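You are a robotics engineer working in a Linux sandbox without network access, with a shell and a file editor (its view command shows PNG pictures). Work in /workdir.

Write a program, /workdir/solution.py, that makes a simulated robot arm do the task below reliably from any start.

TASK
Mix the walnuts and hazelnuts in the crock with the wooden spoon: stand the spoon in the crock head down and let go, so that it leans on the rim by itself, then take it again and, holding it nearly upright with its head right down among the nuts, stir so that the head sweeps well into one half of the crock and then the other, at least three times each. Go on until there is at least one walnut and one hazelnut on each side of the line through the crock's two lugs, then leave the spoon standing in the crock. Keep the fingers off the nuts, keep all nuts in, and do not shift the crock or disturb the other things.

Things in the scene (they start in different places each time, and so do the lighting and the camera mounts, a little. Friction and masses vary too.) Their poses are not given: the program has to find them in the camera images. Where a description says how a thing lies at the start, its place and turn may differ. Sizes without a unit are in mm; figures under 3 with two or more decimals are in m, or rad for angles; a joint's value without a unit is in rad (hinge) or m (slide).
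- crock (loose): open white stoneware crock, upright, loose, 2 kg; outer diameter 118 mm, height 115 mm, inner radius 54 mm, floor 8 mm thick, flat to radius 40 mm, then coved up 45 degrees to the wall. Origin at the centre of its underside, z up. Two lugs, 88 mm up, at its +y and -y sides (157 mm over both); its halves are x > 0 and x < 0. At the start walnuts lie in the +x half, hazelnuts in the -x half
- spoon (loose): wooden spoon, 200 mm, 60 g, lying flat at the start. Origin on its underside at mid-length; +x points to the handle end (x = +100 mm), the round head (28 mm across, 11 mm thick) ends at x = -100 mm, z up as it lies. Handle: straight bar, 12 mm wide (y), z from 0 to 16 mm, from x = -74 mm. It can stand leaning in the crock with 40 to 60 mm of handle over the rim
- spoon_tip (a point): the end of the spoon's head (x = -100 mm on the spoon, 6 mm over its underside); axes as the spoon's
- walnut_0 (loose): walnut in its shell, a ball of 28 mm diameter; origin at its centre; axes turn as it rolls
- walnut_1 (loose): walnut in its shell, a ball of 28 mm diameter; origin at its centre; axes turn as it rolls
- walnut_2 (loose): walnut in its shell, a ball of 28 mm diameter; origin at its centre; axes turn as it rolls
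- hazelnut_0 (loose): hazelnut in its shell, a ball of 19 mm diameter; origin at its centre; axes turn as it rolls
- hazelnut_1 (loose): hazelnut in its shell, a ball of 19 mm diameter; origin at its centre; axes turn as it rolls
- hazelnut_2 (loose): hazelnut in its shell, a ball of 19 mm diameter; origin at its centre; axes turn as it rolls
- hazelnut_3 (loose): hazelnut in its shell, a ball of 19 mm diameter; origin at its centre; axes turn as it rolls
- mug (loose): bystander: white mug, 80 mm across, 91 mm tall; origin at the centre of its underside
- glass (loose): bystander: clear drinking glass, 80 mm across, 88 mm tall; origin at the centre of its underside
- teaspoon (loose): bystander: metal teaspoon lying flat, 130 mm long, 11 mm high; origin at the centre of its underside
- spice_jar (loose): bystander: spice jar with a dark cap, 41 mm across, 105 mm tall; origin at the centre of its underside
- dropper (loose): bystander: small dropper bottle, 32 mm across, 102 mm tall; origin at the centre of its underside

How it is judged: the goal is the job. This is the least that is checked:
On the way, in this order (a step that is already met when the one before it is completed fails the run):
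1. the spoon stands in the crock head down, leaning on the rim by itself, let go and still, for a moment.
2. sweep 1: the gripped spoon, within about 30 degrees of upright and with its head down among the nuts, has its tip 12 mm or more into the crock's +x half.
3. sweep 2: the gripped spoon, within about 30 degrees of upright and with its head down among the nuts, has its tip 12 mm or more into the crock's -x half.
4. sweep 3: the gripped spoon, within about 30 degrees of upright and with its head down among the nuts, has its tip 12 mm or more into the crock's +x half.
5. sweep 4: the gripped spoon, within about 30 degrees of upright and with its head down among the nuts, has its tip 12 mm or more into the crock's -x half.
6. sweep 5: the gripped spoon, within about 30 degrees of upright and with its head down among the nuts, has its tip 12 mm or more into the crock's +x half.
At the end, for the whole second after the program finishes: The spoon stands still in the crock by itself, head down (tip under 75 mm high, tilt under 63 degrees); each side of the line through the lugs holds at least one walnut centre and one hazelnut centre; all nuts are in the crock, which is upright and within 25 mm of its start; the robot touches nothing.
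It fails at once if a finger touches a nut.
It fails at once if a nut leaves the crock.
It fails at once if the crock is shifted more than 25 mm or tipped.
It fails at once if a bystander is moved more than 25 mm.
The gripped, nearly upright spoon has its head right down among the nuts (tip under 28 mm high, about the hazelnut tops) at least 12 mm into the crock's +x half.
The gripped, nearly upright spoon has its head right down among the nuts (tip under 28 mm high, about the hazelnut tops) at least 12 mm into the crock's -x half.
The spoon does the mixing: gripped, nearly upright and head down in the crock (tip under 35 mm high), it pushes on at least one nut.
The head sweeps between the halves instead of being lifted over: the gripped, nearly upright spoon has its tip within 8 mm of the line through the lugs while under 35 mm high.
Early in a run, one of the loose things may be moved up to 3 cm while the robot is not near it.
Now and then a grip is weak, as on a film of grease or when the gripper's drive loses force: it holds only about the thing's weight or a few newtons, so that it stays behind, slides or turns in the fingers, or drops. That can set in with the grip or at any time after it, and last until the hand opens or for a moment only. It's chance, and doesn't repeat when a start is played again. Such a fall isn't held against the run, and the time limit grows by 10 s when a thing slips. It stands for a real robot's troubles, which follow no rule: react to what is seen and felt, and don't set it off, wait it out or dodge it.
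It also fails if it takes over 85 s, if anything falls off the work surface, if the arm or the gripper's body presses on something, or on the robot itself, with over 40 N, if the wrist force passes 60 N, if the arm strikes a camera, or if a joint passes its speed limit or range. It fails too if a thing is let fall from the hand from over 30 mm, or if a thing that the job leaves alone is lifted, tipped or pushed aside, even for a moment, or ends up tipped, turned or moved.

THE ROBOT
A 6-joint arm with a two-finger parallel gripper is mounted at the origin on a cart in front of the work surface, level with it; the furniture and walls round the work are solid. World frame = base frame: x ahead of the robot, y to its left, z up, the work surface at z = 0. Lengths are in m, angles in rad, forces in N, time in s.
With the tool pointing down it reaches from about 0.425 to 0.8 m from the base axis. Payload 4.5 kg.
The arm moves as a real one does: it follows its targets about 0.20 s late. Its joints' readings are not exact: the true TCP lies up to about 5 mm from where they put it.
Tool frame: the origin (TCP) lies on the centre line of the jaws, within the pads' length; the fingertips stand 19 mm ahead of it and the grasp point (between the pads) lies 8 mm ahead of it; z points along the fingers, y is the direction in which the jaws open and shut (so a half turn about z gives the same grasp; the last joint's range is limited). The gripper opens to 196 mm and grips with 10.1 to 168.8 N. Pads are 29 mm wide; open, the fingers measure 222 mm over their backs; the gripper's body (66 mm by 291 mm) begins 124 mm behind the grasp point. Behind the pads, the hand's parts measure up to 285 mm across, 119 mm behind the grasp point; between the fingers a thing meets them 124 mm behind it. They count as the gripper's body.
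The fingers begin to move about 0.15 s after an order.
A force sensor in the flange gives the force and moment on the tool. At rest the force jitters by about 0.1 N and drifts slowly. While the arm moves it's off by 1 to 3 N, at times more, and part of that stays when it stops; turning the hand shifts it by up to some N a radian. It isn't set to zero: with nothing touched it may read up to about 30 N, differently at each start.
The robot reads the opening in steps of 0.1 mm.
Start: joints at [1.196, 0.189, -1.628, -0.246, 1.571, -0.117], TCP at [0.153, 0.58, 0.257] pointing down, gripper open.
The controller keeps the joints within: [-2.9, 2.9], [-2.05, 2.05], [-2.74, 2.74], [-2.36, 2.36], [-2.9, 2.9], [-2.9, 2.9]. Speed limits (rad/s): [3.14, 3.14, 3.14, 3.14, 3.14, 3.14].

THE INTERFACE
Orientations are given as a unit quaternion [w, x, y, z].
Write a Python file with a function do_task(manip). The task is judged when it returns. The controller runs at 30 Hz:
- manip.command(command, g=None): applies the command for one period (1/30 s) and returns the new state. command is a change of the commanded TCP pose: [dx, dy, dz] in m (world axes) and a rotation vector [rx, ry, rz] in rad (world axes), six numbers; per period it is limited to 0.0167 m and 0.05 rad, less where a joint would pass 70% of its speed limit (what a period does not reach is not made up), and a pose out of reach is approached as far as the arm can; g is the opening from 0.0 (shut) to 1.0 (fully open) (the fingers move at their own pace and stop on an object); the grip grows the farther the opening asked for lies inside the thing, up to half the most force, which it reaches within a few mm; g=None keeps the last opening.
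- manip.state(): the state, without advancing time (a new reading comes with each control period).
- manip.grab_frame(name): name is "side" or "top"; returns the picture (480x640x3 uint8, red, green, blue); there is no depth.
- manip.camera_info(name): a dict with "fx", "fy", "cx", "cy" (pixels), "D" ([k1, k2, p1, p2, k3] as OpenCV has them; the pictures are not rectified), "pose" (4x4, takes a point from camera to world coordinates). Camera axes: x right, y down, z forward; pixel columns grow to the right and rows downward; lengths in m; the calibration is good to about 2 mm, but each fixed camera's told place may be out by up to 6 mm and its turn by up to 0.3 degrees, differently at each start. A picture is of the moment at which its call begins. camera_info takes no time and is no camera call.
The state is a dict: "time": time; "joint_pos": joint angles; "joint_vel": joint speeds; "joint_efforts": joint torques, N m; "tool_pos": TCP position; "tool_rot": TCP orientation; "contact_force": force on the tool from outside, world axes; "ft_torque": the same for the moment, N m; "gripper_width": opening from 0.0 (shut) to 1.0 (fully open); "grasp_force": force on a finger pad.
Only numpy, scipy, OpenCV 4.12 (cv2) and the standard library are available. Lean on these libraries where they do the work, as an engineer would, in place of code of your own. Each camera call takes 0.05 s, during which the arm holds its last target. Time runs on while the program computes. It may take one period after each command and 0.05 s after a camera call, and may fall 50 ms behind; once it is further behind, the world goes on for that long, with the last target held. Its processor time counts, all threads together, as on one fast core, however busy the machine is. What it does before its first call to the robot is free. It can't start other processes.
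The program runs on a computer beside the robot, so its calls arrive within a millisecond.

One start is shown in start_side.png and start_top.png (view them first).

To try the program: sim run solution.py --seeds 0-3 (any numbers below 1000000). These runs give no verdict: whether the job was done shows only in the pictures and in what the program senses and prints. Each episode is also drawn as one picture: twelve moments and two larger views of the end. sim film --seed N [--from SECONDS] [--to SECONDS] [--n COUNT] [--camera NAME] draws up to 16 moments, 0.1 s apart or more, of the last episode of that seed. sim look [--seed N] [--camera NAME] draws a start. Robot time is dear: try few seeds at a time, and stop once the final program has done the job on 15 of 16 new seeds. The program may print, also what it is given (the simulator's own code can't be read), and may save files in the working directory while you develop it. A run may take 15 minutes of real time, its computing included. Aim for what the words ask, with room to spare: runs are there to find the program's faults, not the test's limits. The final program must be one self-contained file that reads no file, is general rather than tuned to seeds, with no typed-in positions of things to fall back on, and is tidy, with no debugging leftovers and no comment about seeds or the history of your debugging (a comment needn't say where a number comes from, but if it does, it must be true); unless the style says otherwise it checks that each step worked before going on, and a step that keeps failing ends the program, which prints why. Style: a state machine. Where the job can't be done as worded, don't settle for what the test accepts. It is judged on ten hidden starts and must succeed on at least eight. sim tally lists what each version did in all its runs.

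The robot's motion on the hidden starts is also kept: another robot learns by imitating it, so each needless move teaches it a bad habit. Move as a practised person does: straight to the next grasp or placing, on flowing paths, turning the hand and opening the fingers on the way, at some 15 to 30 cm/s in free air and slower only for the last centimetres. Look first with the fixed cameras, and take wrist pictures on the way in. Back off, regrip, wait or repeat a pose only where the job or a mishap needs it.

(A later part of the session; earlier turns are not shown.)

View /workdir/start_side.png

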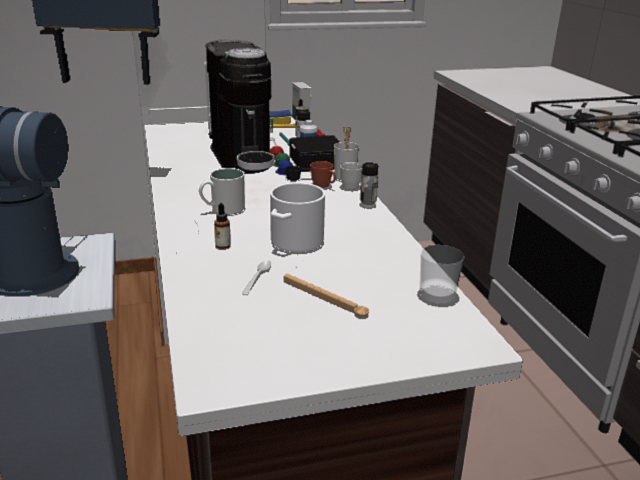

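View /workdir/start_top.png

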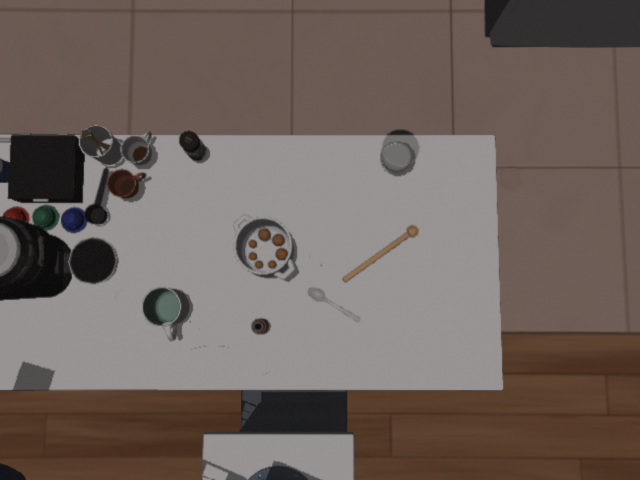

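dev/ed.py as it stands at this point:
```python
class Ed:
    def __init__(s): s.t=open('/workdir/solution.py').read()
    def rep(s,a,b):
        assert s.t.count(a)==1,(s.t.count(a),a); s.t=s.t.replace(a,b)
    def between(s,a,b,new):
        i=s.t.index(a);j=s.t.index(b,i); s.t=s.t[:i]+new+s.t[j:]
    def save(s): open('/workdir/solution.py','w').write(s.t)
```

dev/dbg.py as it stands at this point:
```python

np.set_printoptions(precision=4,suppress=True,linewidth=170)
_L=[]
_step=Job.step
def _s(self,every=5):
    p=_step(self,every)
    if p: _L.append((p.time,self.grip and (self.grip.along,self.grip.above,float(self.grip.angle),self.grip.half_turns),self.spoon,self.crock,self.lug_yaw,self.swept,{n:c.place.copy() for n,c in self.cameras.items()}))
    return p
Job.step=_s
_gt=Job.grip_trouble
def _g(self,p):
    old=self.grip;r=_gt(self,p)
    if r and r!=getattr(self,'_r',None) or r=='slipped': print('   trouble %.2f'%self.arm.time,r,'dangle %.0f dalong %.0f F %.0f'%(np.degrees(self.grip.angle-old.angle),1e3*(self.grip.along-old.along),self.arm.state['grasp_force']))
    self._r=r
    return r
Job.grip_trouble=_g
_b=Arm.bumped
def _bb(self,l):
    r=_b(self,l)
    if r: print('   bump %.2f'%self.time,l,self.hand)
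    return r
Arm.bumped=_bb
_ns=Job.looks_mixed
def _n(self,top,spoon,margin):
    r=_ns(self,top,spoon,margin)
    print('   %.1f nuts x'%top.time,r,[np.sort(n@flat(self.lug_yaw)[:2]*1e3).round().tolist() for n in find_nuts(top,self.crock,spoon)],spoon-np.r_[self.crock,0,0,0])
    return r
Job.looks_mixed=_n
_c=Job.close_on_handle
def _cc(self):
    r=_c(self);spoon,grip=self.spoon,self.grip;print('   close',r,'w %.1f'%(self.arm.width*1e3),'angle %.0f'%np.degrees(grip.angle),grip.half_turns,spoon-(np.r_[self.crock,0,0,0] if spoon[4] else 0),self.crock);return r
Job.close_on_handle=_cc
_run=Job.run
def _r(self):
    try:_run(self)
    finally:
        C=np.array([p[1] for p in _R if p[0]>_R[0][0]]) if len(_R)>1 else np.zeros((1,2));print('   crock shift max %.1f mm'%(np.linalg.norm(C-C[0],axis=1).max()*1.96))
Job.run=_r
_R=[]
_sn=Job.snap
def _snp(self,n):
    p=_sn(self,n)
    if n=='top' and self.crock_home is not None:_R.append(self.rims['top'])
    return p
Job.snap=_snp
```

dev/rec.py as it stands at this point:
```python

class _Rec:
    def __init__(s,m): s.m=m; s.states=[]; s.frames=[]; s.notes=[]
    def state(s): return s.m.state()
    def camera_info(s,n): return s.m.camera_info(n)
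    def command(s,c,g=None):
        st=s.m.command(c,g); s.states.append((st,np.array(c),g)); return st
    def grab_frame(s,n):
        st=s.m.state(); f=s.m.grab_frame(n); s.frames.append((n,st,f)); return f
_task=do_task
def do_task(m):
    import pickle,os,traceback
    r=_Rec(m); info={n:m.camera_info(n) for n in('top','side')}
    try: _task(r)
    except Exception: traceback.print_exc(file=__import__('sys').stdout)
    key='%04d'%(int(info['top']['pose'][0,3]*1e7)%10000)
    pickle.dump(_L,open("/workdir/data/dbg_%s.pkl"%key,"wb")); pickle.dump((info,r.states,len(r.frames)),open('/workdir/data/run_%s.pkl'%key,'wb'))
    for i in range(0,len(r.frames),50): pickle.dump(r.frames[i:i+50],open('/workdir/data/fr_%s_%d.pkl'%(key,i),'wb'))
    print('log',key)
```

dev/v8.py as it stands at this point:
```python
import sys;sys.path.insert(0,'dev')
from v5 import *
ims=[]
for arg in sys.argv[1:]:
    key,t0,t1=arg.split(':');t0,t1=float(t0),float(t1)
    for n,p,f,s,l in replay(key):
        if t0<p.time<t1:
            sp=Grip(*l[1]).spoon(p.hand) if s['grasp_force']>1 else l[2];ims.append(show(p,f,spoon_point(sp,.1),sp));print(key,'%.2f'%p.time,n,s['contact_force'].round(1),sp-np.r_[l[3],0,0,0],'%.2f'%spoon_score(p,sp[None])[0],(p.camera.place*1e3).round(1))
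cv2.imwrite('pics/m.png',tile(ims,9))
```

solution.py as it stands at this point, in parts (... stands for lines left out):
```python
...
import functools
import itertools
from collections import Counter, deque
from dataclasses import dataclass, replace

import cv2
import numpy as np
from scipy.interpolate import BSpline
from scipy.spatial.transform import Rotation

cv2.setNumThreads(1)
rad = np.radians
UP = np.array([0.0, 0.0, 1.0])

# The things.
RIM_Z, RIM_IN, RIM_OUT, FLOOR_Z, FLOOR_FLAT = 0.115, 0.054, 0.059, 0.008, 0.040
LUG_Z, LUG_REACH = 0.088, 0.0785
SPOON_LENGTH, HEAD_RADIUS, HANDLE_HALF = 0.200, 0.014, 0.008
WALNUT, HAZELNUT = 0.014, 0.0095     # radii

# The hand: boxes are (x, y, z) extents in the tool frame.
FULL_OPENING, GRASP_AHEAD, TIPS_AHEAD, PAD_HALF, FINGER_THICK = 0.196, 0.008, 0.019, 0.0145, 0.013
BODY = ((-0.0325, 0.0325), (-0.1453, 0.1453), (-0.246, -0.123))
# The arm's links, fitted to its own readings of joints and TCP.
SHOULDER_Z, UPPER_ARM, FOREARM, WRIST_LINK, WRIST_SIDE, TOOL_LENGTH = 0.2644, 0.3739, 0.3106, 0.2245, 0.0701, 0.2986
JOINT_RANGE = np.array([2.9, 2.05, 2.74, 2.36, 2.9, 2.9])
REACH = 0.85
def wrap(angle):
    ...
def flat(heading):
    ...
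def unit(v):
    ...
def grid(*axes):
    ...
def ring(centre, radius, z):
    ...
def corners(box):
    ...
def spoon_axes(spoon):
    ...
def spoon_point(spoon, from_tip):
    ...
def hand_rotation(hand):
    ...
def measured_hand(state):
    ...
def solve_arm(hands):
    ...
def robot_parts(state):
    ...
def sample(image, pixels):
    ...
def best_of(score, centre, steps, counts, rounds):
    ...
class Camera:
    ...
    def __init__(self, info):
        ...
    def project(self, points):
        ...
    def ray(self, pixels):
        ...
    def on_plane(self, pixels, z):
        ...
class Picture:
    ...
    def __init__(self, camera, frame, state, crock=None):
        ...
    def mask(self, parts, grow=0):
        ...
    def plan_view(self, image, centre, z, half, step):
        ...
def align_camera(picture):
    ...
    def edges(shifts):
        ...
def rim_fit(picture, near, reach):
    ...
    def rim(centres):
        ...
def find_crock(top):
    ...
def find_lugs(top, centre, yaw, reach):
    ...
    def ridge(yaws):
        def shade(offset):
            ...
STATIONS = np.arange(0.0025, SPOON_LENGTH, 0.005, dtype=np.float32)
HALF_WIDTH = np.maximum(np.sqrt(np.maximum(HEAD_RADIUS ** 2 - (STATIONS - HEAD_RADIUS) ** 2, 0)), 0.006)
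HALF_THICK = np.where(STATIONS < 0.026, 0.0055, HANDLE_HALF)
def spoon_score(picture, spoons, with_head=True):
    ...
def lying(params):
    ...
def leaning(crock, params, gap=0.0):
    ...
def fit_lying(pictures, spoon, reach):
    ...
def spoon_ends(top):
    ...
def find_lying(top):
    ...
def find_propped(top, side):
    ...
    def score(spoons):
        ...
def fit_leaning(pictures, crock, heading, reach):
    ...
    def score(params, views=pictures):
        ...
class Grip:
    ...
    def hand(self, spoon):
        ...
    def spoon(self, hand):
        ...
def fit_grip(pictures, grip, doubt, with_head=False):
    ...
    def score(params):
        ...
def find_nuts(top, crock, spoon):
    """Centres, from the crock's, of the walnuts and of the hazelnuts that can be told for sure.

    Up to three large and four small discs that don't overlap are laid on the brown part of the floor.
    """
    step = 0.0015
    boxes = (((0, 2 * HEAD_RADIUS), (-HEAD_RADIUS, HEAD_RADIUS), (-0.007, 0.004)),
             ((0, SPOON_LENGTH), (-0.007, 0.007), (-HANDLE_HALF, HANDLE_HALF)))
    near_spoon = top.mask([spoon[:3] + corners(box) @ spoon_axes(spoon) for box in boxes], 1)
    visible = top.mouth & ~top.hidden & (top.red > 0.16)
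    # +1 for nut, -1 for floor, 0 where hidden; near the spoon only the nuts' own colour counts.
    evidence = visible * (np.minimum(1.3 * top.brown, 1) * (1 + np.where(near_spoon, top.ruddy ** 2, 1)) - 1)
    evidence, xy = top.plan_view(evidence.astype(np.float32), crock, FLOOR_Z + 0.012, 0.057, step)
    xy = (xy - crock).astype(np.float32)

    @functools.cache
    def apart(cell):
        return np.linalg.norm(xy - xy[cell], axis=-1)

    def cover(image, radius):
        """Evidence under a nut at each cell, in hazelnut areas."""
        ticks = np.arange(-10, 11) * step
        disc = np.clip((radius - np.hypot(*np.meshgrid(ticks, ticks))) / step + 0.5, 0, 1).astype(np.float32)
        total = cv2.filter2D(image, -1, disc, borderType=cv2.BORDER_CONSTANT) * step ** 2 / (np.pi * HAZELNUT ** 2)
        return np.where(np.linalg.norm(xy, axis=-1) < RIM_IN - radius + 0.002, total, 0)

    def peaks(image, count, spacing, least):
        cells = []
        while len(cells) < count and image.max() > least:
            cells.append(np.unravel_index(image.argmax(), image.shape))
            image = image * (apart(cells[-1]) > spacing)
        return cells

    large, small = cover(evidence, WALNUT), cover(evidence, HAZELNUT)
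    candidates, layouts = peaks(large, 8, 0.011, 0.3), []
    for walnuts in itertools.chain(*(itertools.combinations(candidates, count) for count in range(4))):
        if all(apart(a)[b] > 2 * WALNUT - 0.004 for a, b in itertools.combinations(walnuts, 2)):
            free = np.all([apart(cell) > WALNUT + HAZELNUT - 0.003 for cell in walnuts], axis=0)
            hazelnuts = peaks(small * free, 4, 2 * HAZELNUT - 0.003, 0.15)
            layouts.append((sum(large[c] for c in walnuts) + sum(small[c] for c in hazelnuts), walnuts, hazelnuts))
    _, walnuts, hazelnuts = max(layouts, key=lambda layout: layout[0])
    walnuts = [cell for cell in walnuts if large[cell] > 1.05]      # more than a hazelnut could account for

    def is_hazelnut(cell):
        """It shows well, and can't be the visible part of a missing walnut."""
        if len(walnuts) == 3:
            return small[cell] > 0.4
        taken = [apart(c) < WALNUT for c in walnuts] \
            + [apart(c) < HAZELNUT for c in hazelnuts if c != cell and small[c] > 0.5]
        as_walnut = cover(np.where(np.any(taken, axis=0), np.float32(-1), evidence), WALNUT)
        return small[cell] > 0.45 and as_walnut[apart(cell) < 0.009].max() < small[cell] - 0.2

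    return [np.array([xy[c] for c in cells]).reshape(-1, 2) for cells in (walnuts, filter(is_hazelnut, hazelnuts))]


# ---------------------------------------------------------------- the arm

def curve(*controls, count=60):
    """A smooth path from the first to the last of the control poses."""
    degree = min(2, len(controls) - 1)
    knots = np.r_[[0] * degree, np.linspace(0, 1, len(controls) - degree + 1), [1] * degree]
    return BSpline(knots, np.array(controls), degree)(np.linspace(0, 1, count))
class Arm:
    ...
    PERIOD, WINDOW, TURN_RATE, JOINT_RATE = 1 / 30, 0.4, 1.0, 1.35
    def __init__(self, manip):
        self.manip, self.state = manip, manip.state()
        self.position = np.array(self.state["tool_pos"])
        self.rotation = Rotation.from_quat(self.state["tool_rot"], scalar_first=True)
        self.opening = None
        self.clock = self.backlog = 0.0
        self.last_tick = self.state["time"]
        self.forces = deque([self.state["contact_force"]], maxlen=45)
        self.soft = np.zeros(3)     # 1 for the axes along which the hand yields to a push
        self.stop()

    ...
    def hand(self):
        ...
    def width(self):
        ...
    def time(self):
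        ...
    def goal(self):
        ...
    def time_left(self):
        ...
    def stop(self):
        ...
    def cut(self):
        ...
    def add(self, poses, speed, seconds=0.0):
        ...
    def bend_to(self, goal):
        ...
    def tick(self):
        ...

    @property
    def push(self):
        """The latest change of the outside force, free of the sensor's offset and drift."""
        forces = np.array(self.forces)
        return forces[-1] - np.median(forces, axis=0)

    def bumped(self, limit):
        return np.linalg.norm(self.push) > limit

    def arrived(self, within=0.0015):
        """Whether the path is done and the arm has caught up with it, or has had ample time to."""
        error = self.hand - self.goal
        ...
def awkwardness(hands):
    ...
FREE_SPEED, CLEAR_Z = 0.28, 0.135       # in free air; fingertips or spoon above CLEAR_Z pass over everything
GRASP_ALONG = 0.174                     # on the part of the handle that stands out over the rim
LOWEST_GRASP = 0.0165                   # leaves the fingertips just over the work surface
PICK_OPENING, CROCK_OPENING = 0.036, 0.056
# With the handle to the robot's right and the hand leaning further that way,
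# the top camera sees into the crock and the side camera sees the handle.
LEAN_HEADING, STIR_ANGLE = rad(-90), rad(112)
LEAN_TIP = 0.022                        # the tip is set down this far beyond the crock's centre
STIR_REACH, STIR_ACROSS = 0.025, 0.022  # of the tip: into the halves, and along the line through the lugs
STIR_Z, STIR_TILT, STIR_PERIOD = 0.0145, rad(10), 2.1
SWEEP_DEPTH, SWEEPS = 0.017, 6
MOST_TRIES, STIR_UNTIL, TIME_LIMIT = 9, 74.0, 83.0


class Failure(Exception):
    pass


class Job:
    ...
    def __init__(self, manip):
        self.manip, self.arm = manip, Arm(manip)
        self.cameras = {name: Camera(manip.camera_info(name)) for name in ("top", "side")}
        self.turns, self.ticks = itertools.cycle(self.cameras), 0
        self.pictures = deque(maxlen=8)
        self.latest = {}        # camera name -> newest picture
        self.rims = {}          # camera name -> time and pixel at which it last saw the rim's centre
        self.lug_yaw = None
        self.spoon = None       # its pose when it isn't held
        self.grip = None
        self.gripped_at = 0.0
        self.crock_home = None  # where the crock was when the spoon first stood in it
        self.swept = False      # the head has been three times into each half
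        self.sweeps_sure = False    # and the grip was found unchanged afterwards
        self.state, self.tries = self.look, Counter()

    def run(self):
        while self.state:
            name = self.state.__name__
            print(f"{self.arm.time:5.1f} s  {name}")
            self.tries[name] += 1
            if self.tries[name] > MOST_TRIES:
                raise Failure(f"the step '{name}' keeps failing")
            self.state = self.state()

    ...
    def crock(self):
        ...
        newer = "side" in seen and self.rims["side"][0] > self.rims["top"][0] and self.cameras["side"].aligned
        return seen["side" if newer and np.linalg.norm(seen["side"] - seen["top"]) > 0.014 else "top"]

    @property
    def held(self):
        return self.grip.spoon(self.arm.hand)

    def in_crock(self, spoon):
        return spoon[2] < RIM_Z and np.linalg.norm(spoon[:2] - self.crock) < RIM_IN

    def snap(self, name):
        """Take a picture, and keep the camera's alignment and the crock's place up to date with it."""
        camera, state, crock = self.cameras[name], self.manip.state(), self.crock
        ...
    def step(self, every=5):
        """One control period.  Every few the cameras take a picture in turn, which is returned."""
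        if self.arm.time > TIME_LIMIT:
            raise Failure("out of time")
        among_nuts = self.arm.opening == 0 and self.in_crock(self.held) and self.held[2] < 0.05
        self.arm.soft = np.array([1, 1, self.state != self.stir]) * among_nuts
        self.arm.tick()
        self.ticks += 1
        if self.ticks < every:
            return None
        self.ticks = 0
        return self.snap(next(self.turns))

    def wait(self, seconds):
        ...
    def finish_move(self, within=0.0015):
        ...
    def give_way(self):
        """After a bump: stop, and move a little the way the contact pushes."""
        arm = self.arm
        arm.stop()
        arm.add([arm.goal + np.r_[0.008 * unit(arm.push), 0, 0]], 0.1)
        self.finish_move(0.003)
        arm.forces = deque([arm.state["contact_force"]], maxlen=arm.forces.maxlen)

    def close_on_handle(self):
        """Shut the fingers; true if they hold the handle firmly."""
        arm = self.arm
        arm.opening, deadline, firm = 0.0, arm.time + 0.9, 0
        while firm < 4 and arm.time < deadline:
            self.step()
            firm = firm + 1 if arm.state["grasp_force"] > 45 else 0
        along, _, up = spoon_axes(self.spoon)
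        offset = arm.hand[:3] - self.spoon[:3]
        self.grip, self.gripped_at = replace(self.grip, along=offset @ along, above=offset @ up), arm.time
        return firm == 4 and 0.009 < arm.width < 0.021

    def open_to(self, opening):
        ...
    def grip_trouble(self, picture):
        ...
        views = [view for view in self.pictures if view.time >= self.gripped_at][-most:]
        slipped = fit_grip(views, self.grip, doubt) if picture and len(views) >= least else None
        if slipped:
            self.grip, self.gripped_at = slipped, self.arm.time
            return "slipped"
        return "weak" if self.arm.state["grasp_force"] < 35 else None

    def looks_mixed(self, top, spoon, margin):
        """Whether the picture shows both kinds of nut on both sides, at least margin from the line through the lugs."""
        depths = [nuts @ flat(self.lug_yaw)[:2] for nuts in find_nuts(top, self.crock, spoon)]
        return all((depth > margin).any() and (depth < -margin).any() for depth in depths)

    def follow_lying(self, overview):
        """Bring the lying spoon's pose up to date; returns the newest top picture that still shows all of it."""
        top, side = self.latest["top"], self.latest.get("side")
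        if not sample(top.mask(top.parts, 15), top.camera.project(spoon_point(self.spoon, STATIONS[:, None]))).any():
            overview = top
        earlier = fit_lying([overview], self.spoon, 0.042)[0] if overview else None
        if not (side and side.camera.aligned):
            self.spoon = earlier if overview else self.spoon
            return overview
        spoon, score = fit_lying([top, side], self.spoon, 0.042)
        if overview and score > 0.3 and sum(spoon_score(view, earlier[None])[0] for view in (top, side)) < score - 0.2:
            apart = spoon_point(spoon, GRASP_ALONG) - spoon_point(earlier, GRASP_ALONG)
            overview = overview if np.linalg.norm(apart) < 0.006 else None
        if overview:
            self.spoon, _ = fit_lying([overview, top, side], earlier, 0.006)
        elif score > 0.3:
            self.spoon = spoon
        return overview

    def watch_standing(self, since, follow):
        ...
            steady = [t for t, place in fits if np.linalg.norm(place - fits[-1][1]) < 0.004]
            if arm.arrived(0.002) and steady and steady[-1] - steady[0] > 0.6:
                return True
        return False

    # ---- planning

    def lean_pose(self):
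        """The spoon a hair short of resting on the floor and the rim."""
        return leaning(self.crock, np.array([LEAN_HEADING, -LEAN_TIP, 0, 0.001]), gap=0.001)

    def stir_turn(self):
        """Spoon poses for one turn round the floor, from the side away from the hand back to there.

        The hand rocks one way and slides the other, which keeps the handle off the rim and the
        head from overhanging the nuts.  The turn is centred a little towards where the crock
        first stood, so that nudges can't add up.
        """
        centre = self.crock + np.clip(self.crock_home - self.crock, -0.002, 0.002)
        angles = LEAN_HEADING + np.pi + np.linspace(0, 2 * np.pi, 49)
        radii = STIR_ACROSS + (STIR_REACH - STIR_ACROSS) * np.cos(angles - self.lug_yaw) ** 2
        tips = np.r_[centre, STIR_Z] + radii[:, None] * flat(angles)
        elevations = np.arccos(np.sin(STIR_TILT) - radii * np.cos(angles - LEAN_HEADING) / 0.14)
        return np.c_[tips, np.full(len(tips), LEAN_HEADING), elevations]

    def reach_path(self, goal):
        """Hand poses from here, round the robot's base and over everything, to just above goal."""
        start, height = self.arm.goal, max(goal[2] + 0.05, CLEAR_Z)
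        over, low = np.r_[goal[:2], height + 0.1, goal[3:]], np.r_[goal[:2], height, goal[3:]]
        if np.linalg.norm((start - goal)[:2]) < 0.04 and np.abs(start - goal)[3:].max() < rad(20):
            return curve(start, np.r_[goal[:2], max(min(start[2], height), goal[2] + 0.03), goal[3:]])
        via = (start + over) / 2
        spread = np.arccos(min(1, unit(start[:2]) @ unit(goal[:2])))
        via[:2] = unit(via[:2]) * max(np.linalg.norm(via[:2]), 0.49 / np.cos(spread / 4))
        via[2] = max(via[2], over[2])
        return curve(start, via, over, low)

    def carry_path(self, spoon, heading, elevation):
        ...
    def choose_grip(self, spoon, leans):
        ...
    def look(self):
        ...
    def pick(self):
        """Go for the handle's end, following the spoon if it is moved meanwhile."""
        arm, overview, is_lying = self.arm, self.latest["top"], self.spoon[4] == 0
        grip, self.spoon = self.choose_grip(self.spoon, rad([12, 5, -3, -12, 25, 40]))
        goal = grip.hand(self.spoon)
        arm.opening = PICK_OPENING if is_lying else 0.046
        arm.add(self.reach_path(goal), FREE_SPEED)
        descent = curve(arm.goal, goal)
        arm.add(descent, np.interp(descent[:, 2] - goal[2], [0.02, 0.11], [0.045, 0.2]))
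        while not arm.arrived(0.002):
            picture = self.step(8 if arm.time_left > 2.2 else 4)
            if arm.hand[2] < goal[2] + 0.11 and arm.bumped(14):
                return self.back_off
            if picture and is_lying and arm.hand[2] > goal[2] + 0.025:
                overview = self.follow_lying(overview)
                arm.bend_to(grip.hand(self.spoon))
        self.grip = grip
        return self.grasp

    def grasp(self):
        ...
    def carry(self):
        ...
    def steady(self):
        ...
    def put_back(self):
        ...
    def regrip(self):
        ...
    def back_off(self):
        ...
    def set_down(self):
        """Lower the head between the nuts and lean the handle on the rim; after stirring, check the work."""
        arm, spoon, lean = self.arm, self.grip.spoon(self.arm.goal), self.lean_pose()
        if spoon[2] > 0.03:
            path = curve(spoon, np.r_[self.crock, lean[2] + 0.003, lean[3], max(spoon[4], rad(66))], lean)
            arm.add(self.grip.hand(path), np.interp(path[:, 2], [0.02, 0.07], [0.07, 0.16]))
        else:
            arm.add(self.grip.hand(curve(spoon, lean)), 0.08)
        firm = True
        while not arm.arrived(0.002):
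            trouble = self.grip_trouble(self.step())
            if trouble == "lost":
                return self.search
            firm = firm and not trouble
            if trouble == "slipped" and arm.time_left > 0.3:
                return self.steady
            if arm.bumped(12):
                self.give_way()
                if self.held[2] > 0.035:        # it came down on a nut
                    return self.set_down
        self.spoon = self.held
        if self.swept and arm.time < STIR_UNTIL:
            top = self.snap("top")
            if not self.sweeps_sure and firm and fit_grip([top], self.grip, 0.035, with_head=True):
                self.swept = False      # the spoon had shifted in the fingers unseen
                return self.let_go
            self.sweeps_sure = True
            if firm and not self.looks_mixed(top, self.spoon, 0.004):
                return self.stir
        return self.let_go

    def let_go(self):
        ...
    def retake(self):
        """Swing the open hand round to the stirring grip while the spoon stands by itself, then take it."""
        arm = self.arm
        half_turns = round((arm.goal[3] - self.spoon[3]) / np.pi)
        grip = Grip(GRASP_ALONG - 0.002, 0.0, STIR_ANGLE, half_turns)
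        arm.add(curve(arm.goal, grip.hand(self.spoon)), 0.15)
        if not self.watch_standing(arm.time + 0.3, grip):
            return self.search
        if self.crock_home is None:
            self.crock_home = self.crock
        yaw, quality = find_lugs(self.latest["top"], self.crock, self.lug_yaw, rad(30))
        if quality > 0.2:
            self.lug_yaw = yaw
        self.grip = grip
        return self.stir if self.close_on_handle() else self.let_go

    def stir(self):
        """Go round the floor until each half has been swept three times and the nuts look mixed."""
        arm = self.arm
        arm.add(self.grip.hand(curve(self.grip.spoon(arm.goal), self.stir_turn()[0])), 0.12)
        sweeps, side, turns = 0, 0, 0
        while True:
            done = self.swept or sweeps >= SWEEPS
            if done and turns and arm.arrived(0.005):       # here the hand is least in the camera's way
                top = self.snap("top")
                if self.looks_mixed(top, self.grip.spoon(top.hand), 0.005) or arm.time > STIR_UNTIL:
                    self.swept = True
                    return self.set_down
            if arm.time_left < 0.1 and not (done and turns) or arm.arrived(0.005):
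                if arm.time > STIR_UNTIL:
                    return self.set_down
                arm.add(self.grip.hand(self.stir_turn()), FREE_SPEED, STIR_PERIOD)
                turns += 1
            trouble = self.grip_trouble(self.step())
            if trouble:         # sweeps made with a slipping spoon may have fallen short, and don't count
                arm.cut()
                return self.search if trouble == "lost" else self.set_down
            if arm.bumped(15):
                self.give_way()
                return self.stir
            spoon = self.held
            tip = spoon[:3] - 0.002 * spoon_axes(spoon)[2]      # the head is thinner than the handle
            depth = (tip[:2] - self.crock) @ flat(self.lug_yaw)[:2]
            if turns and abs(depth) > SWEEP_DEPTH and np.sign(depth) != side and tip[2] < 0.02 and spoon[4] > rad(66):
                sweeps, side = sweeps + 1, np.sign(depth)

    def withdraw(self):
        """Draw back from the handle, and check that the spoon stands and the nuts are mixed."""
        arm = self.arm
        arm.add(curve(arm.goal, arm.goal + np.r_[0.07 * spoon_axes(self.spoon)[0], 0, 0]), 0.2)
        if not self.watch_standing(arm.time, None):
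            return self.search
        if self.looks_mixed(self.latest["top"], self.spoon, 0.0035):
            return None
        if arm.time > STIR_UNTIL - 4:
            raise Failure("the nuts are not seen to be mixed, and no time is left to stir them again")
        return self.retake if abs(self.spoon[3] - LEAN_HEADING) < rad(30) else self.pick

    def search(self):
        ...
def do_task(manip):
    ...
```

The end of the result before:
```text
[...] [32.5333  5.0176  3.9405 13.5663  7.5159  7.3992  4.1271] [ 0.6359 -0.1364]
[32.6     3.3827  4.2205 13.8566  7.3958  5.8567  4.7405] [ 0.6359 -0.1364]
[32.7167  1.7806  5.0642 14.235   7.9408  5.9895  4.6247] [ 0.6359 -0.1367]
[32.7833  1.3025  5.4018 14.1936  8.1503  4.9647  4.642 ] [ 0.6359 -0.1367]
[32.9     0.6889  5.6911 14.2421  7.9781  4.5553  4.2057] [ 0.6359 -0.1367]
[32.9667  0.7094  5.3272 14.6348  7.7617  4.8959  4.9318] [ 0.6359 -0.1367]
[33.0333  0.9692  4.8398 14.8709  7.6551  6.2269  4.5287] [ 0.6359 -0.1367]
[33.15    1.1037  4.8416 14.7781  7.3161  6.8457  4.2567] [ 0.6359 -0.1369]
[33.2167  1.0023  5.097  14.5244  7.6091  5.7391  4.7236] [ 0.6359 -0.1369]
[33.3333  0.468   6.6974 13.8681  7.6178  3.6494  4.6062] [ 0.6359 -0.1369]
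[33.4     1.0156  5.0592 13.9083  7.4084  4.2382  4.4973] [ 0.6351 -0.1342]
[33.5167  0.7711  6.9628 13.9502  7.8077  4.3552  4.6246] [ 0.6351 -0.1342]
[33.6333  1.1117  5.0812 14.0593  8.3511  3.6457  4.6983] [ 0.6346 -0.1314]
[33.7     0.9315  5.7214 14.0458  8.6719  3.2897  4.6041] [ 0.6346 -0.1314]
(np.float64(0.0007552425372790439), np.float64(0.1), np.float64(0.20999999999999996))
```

```bash
cd /workdir; python3 - <<'E'
import sys;sys.path.insert(0,'dev')
from ed import Ed
e=Ed()
e.rep("from scipy.interpolate import BSpline\n","from scipy.interpolate import BSpline, CubicSpline\nfrom scipy.ndimage import gaussian_filter1d\n")
e.rep('''    """Centres, from the crock's, of the walnuts and of the hazelnuts that can be told for sure.

    Up to three large and four small discs that don't overlap are laid on the brown part of the floor.
''','''    """Centres of the nuts from the crock's, walnuts first, and which of them are seen for sure.

    Three large and four small discs that don't overlap are laid on the brown part of the floor.
''')
e.rep("RIM_IN - radius + 0.002, total, 0)","FLOOR_FLAT + 0.001, total, -9)")
e.between("    def peaks(image","    def is_hazelnut",'''    def peaks(image, count, spacing):
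        cells = []
        for _ in range(count):
            cells.append(np.unravel_index(image.argmax(), image.shape))
            image = np.where(apart(cells[-1]) > spacing, image, -9)
        return cells

    large, small = cover(evidence, WALNUT), cover(evidence, HAZELNUT)
    layouts = []
    for walnuts in itertools.combinations(peaks(large, 10, 0.011), 3):
        if all(apart(a)[b] > 2 * WALNUT - 0.004 for a, b in itertools.combinations(walnuts, 2)):
            free = np.all([apart(cell) > WALNUT + HAZELNUT - 0.003 for cell in walnuts], axis=0)
            hazelnuts = peaks(np.where(free, small, -9), 4, 2 * HAZELNUT - 0.003)
            layouts.append((sum(large[c] for c in walnuts) + sum(small[c] for c in hazelnuts), walnuts, hazelnuts))
    if not layouts:
        return None, np.zeros(len(NUT_RADII), bool)
    _, walnuts, hazelnuts = max(layouts, key=lambda layout: layout[0])
    plain = [cell for cell in walnuts if large[cell] > 1.0]     # more than a hazelnut could account for

''')
e.rep("if len(walnuts) == 3:","if len(plain) == 3:")
e.rep("taken = [apart(c) < WALNUT for c in walnuts]","taken = [apart(c) < WALNUT for c in plain]")
e.between("    return [np.array([xy[c] for c in cells])","# ---------------------------------------------------------------- the arm",'''    sure = [cell in plain for cell in walnuts] + [is_hazelnut(cell) for cell in hazelnuts]
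    return np.array([xy[cell] for cell in (*walnuts, *hazelnuts)]), np.array(sure)


def mix_margin(depths, counted):
    """How far from the line through the lugs both kinds of nut reach on both sides; negative if they don't.

    depths are the nuts' distances from the line, along the first axis.
    """
    return np.min([np.where(counted[kind], side * depths[kind], -FLOOR_FLAT).max(0)
                   for kind in (NUT_RADII == WALNUT, NUT_RADII == HAZELNUT) for side in (-1, 1)], axis=0)


# ---------------------------------------------------------------- choosing a stroke
# Places on the crock's floor are complex numbers here: from its centre, with the real
# axis towards the hand.  The head's broad side lies along the imaginary axis.

STROKE_TIME, STROKE_STEPS = 2.5, 50
ROLLING_DRAG = 0.3                      # m/s^2
STIR_Z, STIR_TILT, VIEW_TILT = 0.0145, rad(10), rad(27)
SWEEP_DEPTH, SWEEPS = 0.017, 6


def stir_tilt(ahead):
    """The spoon's tilt towards the hand for a tip at ahead: it never overhangs the nuts on that side."""
    return np.arcsin(np.sin(STIR_TILT) - np.maximum(ahead, -0.026) / 0.14)


def push_nuts(nuts, tips, drag):
    """Roll the nuts (7 x trials) on while the tip goes along tips (steps x trials).

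    Returns where they stop, and the deepest that one was pinched between the head and the cove.
    """
    period = STROKE_TIME / STROKE_STEPS
    radii = NUT_RADII[:, None].astype(np.float32)
    first, second = np.triu_indices(len(radii), 1)
    touching = 2 * np.sqrt(radii[first] * radii[second])
    share = np.zeros((len(radii), len(first)), np.complex64)
    share[first, np.arange(len(first))] = (radii[second] ** 3 / (radii[first] ** 3 + radii[second] ** 3))[:, 0]
    share[second, np.arange(len(first))] = share.sum(0) - 1
    flat_to = FLOOR_FLAT - radii * np.float32(np.tan(rad(22.5)))
    head_half = np.where(radii == np.float32(WALNUT), np.float32(0.008), np.float32(0.0065))

    def length(z):
        return np.sqrt(z.real ** 2 + z.imag ** 2) + np.float32(1e-6)

    def out_of_head(nuts, head):
        away = nuts - head
        away.imag -= np.clip(away.imag, -head_half, head_half)
        return away * np.maximum((radii + 0.006) / length(away) - 1, 0)

    nuts, travel, pinch = nuts.astype(np.complex64), np.zeros(nuts.shape, np.complex64), 0
    slowing = np.float32(drag * period ** 2)
    heads = (tips + 0.002 + 0.006 * stir_tilt(tips.real)).astype(np.complex64)
    for index, head in enumerate(heads):
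        before = nuts
        nuts = nuts + travel * np.maximum(1 - slowing / length(travel), 0)
        for _ in range(2):
            nuts = nuts + out_of_head(nuts, head)
            between = nuts[first] - nuts[second]
            nuts = nuts + share @ (between * np.maximum(touching / length(between) - 1, 0))
            nuts = nuts * np.minimum(flat_to / length(nuts), 1)
        if index > 3:       # the first steps only ease out the overlaps of the picture's estimate
            travel = nuts - before
            pinch = np.maximum(pinch, length(out_of_head(nuts, head)).max(0))
    return nuts, pinch


def plan_stroke(nuts, start, half, sweep, in_view, random):
    """The tip's path for one loop that leaves the nuts well mixed and in view without pinching any.

    half is the direction of one half of the crock; with sweep, the loop goes well into that one
    and then into the other.  It ends on the side away from the hand.  in_view(nuts, tip) tells
    which nuts the top camera would see.  Loops are drawn at random, and the best are varied and
    tried again with errors in the nuts' places and in how far they roll.
    """
    knots = np.linspace(0, 1, 7)
    spline = CubicSpline(knots, np.eye(7), bc_type="clamped")(np.linspace(0, 1, STROKE_STEPS))
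    # The arm rounds the path off, and the nuts get time to stop.
    followed = gaussian_filter1d(np.pad(spline, ((4, 10), (0, 0)), "edge"), 0.13 * STROKE_STEPS / STROKE_TIME,
                                 axis=0, mode="nearest")

    def scatter(size, shape):
        return size * (random.normal(size=shape) + 1j * random.normal(size=shape))

    def allowed(loops):
        loops = loops[:, (-0.032 < loops[6].real) & (loops[6].real < -0.010) & (np.abs(loops[6].imag) < 0.007)]
        tips = followed @ loops
        depth = (tips / half).real
        deep = (depth[:32].max(0) > SWEEP_DEPTH + 0.004) & (depth[26:].min(0) < -SWEEP_DEPTH - 0.004)
        inside = (np.abs(tips[14:]).max(0) < 0.031) & (np.abs(tips.imag).max(0) < 0.029) & (tips.real.max(0) < 0.027)
        return loops[:, inside & (deep | (not sweep))]

    def merit(loops, error):
        count = loops.shape[1]
        tips = followed @ loops + scatter(error, count) * np.linspace(0, 1, len(followed))[:, None] ** 0.3
        drag = ROLLING_DRAG * np.exp(400 * error * random.normal(size=count))
        ends, pinch = push_nuts(nuts[:, None] + scatter(error, (len(nuts), count)), tips, drag)
        depths = (ends / half).real
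        seen = mix_margin(depths, in_view(ends, tips[-1]))
        margin = np.minimum(mix_margin(depths, np.ones(ends.shape, bool)), 0.014) + np.clip(seen, -0.004, 0.012)
        return margin - 5 * np.maximum(pinch - 0.001, 0) - 0.06 * np.abs(np.diff(tips, axis=0)).sum(0)

    count = 2500
    loops = np.full((7, count), start)
    loops[6] = random.uniform(-0.032, -0.010, count) + 1j * random.uniform(-0.007, 0.007, count)
    for knot, side in ((2, 1), (4, -1)):
        depth = side * random.uniform(0.022, 0.030, count) if sweep else random.uniform(-0.028, 0.028, count)
        loops[knot] = half * (depth + 1j * random.uniform(-0.022, 0.022, count))
    loops[1::2] = (loops[:-1:2] + loops[2::2]) / 2 + scatter(0.009, (3, count))
    loops = allowed(loops)[:, :500]
    best = loops[:, np.argsort(-merit(loops, 0))[:25]]
    loops = np.repeat(best, 24, axis=1)
    loops[1:] += scatter(0.003, loops[1:].shape)
    loops = np.c_[best, allowed(loops)]
    best = loops[:, np.argsort(-merit(loops, 0))[:32]]
    merits = merit(np.repeat(best, 12, axis=1), 0.0015).reshape(-1, 12).mean(1)
    return spline @ best[:, merits.argmax()]


''')
e.rep("WALNUT, HAZELNUT = 0.014, 0.0095     # radii\n","WALNUT, HAZELNUT = 0.014, 0.0095\nNUT_RADII = np.array([WALNUT] * 3 + [HAZELNUT] * 4)\n")
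e.between("STIR_REACH, STIR_ACROSS =","MOST_TRIES","")
e.between("    def looks_mixed(","    def follow_lying",'''    def looks_mixed(self, top, spoon, margin):
        """Find the nuts; true if both kinds are seen on both sides, at least margin from the line through the lugs."""
        nuts, sure = find_nuts(top, self.crock, spoon)
        if nuts is None:
            return False
        self.nuts = nuts
        return mix_margin(nuts @ flat(self.lug_yaw)[:2], sure) > margin

''')
e.between("    def stir_turn(","    def reach_path",'''    def next_stroke(self, side, sweep):
        """Spoon poses for one loop, first into the given half; it ends tilted enough to show the floor."""
        spoon, crock, camera = self.grip.spoon(self.arm.goal), self.crock, self.cameras["top"]
        turn = np.exp(1j * LEAN_HEADING)

        def on_floor(point):
            """Where on the floor the top camera sees a point given from the crock's underside."""
            return complex(*camera.on_plane(camera.project(point + np.r_[crock, 0]), FLOOR_Z + 0.012)[:2] - crock) / turn

        mouth = on_floor(RIM_Z * UP)
        handle = on_floor(STIR_Z * UP + 0.15 * spoon_axes(np.r_[0, 0, 0, LEAN_HEADING, np.pi / 2 - VIEW_TILT])[0])

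        def in_view(nuts, tip):
            from_tip = (nuts - tip) * abs(handle) / handle
            return (np.abs(nuts - mouth) < RIM_IN - 0.002) & ((from_tip.real < 0) | (np.abs(from_tip.imag) > 0.011))

        tips = plan_stroke(self.nuts @ [1, 1j] / turn, complex(*spoon[:2] - crock) / turn,
                           side * np.exp(1j * self.lug_yaw) / turn, sweep, in_view, self.random)
        share = np.linspace(0, 1, len(tips))
        leaving, ending = np.clip(1 - share / 0.22, 0, 1), np.clip((share - 0.78) / 0.22, 0, 1)
        tilts = (1 - leaving - ending) * stir_tilt(tips.real) + leaving * (np.pi / 2 - spoon[4]) \\
            + ending * min(VIEW_TILT, np.pi / 2 - self.lean_pose(-tips[-1].real)[4] - rad(3))
        heights = STIR_Z + np.maximum(np.abs(tips) - FLOOR_FLAT + 0.002, 0) + leaving * max(spoon[2] - STIR_Z, 0)
        return np.c_[crock + np.c_[(tips * turn).real, (tips * turn).imag], heights,
                     LEAN_HEADING + leaving * (spoon[3] - LEAN_HEADING), np.pi / 2 - tilts]

''')
e.between("    def lean_pose(","    def next_stroke",'''    def lean_pose(self, beyond=0.018, left=0.0):
        """The spoon a hair short of resting on the floor and the rim, its tip beyond the crock's centre."""
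        return leaning(self.crock, np.array([LEAN_HEADING, -beyond, left, 0.001]), gap=0.001)

''')
e.between("LEAN_TIP = ","MOST_TRIES","")
e.between("    def stir(self):","    def withdraw",'''    def stir(self):
        """Stir loop by loop until each half has been swept three times and the nuts are seen to be mixed."""
        arm, sweeps = self.arm, SWEEPS if self.swept else 0
        side = np.sign(self.tip_depth()) or 1       # the half that the head was in last
        while arm.time < STIR_UNTIL:
            arm.add(self.grip.hand(self.next_stroke(-side, sweeps < SWEEPS)), FREE_SPEED, STROKE_TIME)
            while not arm.arrived(0.003):
                trouble = self.grip_trouble(self.step())
                if trouble:     # sweeps made with a slipping spoon may have fallen short, and don't count
                    arm.cut()
                    return self.search if trouble == "lost" else self.set_down
                if arm.bumped(9):
                    self.give_way()
                if -side * self.tip_depth() > SWEEP_DEPTH and self.held[2] < 0.02 and self.held[4] > rad(66):
                    sweeps, side = sweeps + 1, -side
            top = self.snap("top")
            if self.looks_mixed(top, self.grip.spoon(top.hand), 0.005) and sweeps >= SWEEPS:
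                break
        self.swept = sweeps >= SWEEPS
        return self.set_down

''')
e.rep("    def in_crock(",'''    def tip_depth(self):
        """The held spoon's tip along the crock's x axis; the head is thinner than the handle."""
        spoon = self.held
        return (spoon[:3] - 0.002 * spoon_axes(spoon)[2] - np.r_[self.crock, 0]) @ flat(self.lug_yaw)

    def in_crock(''')
e.rep('''        else:
            arm.add(self.grip.hand(curve(spoon, lean)), 0.08)''','''        else:       # the tip stays where it is if it can, so as to leave the nuts as they are
            ahead, left = (np.array([flat(LEAN_HEADING), flat(LEAN_HEADING + np.pi / 2)])[:, :2] @ (spoon[:2] - self.crock))
            lean = self.lean_pose(np.clip(-ahead, 0.008, 0.036), np.clip(left, -0.008, 0.008))
            arm.add(self.grip.hand(curve(spoon, lean)), 0.08)''')
e.rep("        self.grip = grip\n        return self.stir if","        self.looks_mixed(self.latest[\"top\"], self.spoon, 0)\n        self.grip = grip\n        return self.stir if")
e.rep("        self.lug_yaw = None\n","        self.lug_yaw = self.nuts = None\n        self.random = np.random.default_rng(0)\n")
e.rep("maxlen=45)","maxlen=150)\n        self.memory = 45        # periods over which the force's resting value is taken")
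e.rep("forces = np.array(self.forces)\n","forces = np.array(self.forces)[-self.memory:]\n")
e.rep("    def bumped(",'''    def tare(self):
        self.forces = deque([self.state["contact_force"]], maxlen=self.forces.maxlen)

    def bumped(''')
e.rep('''        arm.forces = deque([arm.state["contact_force"]], maxlen=arm.forces.maxlen)\n''',"        arm.tare()\n")
e.rep("        arm.opening, deadline, firm = 0.0,","        arm.tare()\n        arm.opening, deadline, firm = 0.0,")
e.rep("        self.arm.soft = np.array([1, 1, self.state != self.stir]) * among_nuts\n","        stirring = self.state == self.stir\n        self.arm.soft, self.arm.memory = np.array([1, 1, not stirring]) * among_nuts, 150 if stirring else 45\n")
e.save()
d=open('dev/dbg.py').read()
i=d.index("    print('   %.1f nuts x'");j=d.index("    return r",i)
d=d[:i]+'''    _M.append((top.time,self.nuts,_NS[-1][1],self.lug_yaw,self.crock))
    print('   %.1f nuts'%top.time,r,' '.join('%d%s'%(x,'' if s else '?') for x,s in zip(self.nuts@flat(self.lug_yaw)[:2]*1e3,_NS[-1][1])),(spoon-np.r_[self.crock,0,0,0])[:3]*1e3//1,'crock',self.crock)
'''+d[j:]+'''
_M=[];_NS=[]
_fn=find_nuts
def find_nuts(*a):
    r=_fn(*a);_NS.append(r);return r
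_L.append((-9,None,None,None,None,None,_M)) if 0 else None
'''
open('dev/dbg.py','w').write(d)
r=open('dev/rec.py').read()
r=r.replace('pickle.dump(_L,','pickle.dump(_M,open("/workdir/data/nut_%s.pkl"%key,"wb")); pickle.dump(_L,').replace("f=s.m.grab_frame(n); s.frames.append((n,st,f))","f=s.m.grab_frame(n); s.frames.append((n,st,f)) if len(s.frames)<230 else None")
open('dev/rec.py','w').write(r)
E
cat > dev/t2.py <<'E'
exec(open('solution.py').read())
import time
rng=np.random.default_rng(1);ims=[]
for trial in range(6):
    yaw=rng.uniform(0,6.28);half=np.exp(1j*yaw)
    nuts=half*np.exp(1j*(rad([-55,0,55,115,158,202,245])+rng.normal(size=7)*.05))*np.array([.033]*3+[.034]*4);tip=-.02+0j
    nuts=push_nuts(nuts[:,None],np.linspace(0,tip,30)[:,None],.3)[0][:,0];side=np.sign((tip/half).real)
    for k in range(3):
        t=time.time();path=plan_stroke(nuts,tip,-side*half,True,lambda n,t:(np.abs((n-t).imag)>.011)|((n-t).real<0),rng);t=time.time()-t
        f=gaussian_filter1d(np.pad(path,(4,10),'edge'),2.6,mode='nearest')
        end,pinch=push_nuts(nuts[:,None],f[:,None],.3);end=end[:,0]
        print(trial,k,'%.2f s'%t,'margin %.1f pinch %.1f len %.0f'%(1e3*mix_margin((end/half).real,np.ones(7,bool)),pinch[0]*1e3,1e3*np.abs(np.diff(f)).sum()))
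        im=np.full((300,300,3),255,np.uint8);px=lambda z:(int(150+z.real*2800),int(150+z.imag*2800))
        cv2.line(im,px(half*.05j),px(-half*.05j),(0,200,200))
        for a,b,r in zip(nuts,end,NUT_RADII): cv2.circle(im,px(a),int(r*2800),(190,190,190));cv2.circle(im,px(b),int(r*2800),(0,0,255) if r>.01 else(255,0,0));cv2.line(im,px(a),px(b),(150,150,150))
        cv2.polylines(im,[np.array([px(z) for z in f])],False,(0,140,0),2);ims.append(im);nuts,tip=end,path[-1]
cv2.imwrite('pics/m.png',np.vstack([np.hstack(ims[i:i+6]) for i in range(0,18,6)]))
E
python3 dev/t2.py
```

View /workdir/pics/m.png

```text
0 0 0.04 s margin 24.0 pinch 5.0 len 108
0 1 0.04 s margin 25.1 pinch 2.6 len 110
0 2 0.04 s margin 23.6 pinch 2.7 len 110
1 0 0.04 s margin 10.3 pinch 3.5 len 138
1 1 0.04 s margin 12.7 pinch 2.1 len 126
1 2 0.04 s margin 19.1 pinch 0.9 len 101
2 0 0.04 s margin 11.6 pinch 3.6 len 129
2 1 0.04 s margin 17.6 pinch 1.8 len 125
2 2 0.04 s margin 16.2 pinch 0.6 len 94
3 0 0.04 s margin 14.1 pinch 5.2 len 119
3 1 0.04 s margin 18.8 pinch 2.4 len 108
3 2 0.04 s margin 24.1 pinch 0.6 len 95
4 0 0.04 s margin 19.6 pinch 3.0 len 133
4 1 0.04 s margin 19.6 pinch 0.0 len 98
4 2 0.04 s margin 19.6 pinch 0.0 len 93
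5 0 0.04 s margin 15.3 pinch 5.0 len 126
5 1 0.04 s margin 15.3 pinch 0.0 len 95
5 2 0.04 s margin 15.3 pinch 0.0 len 97
```

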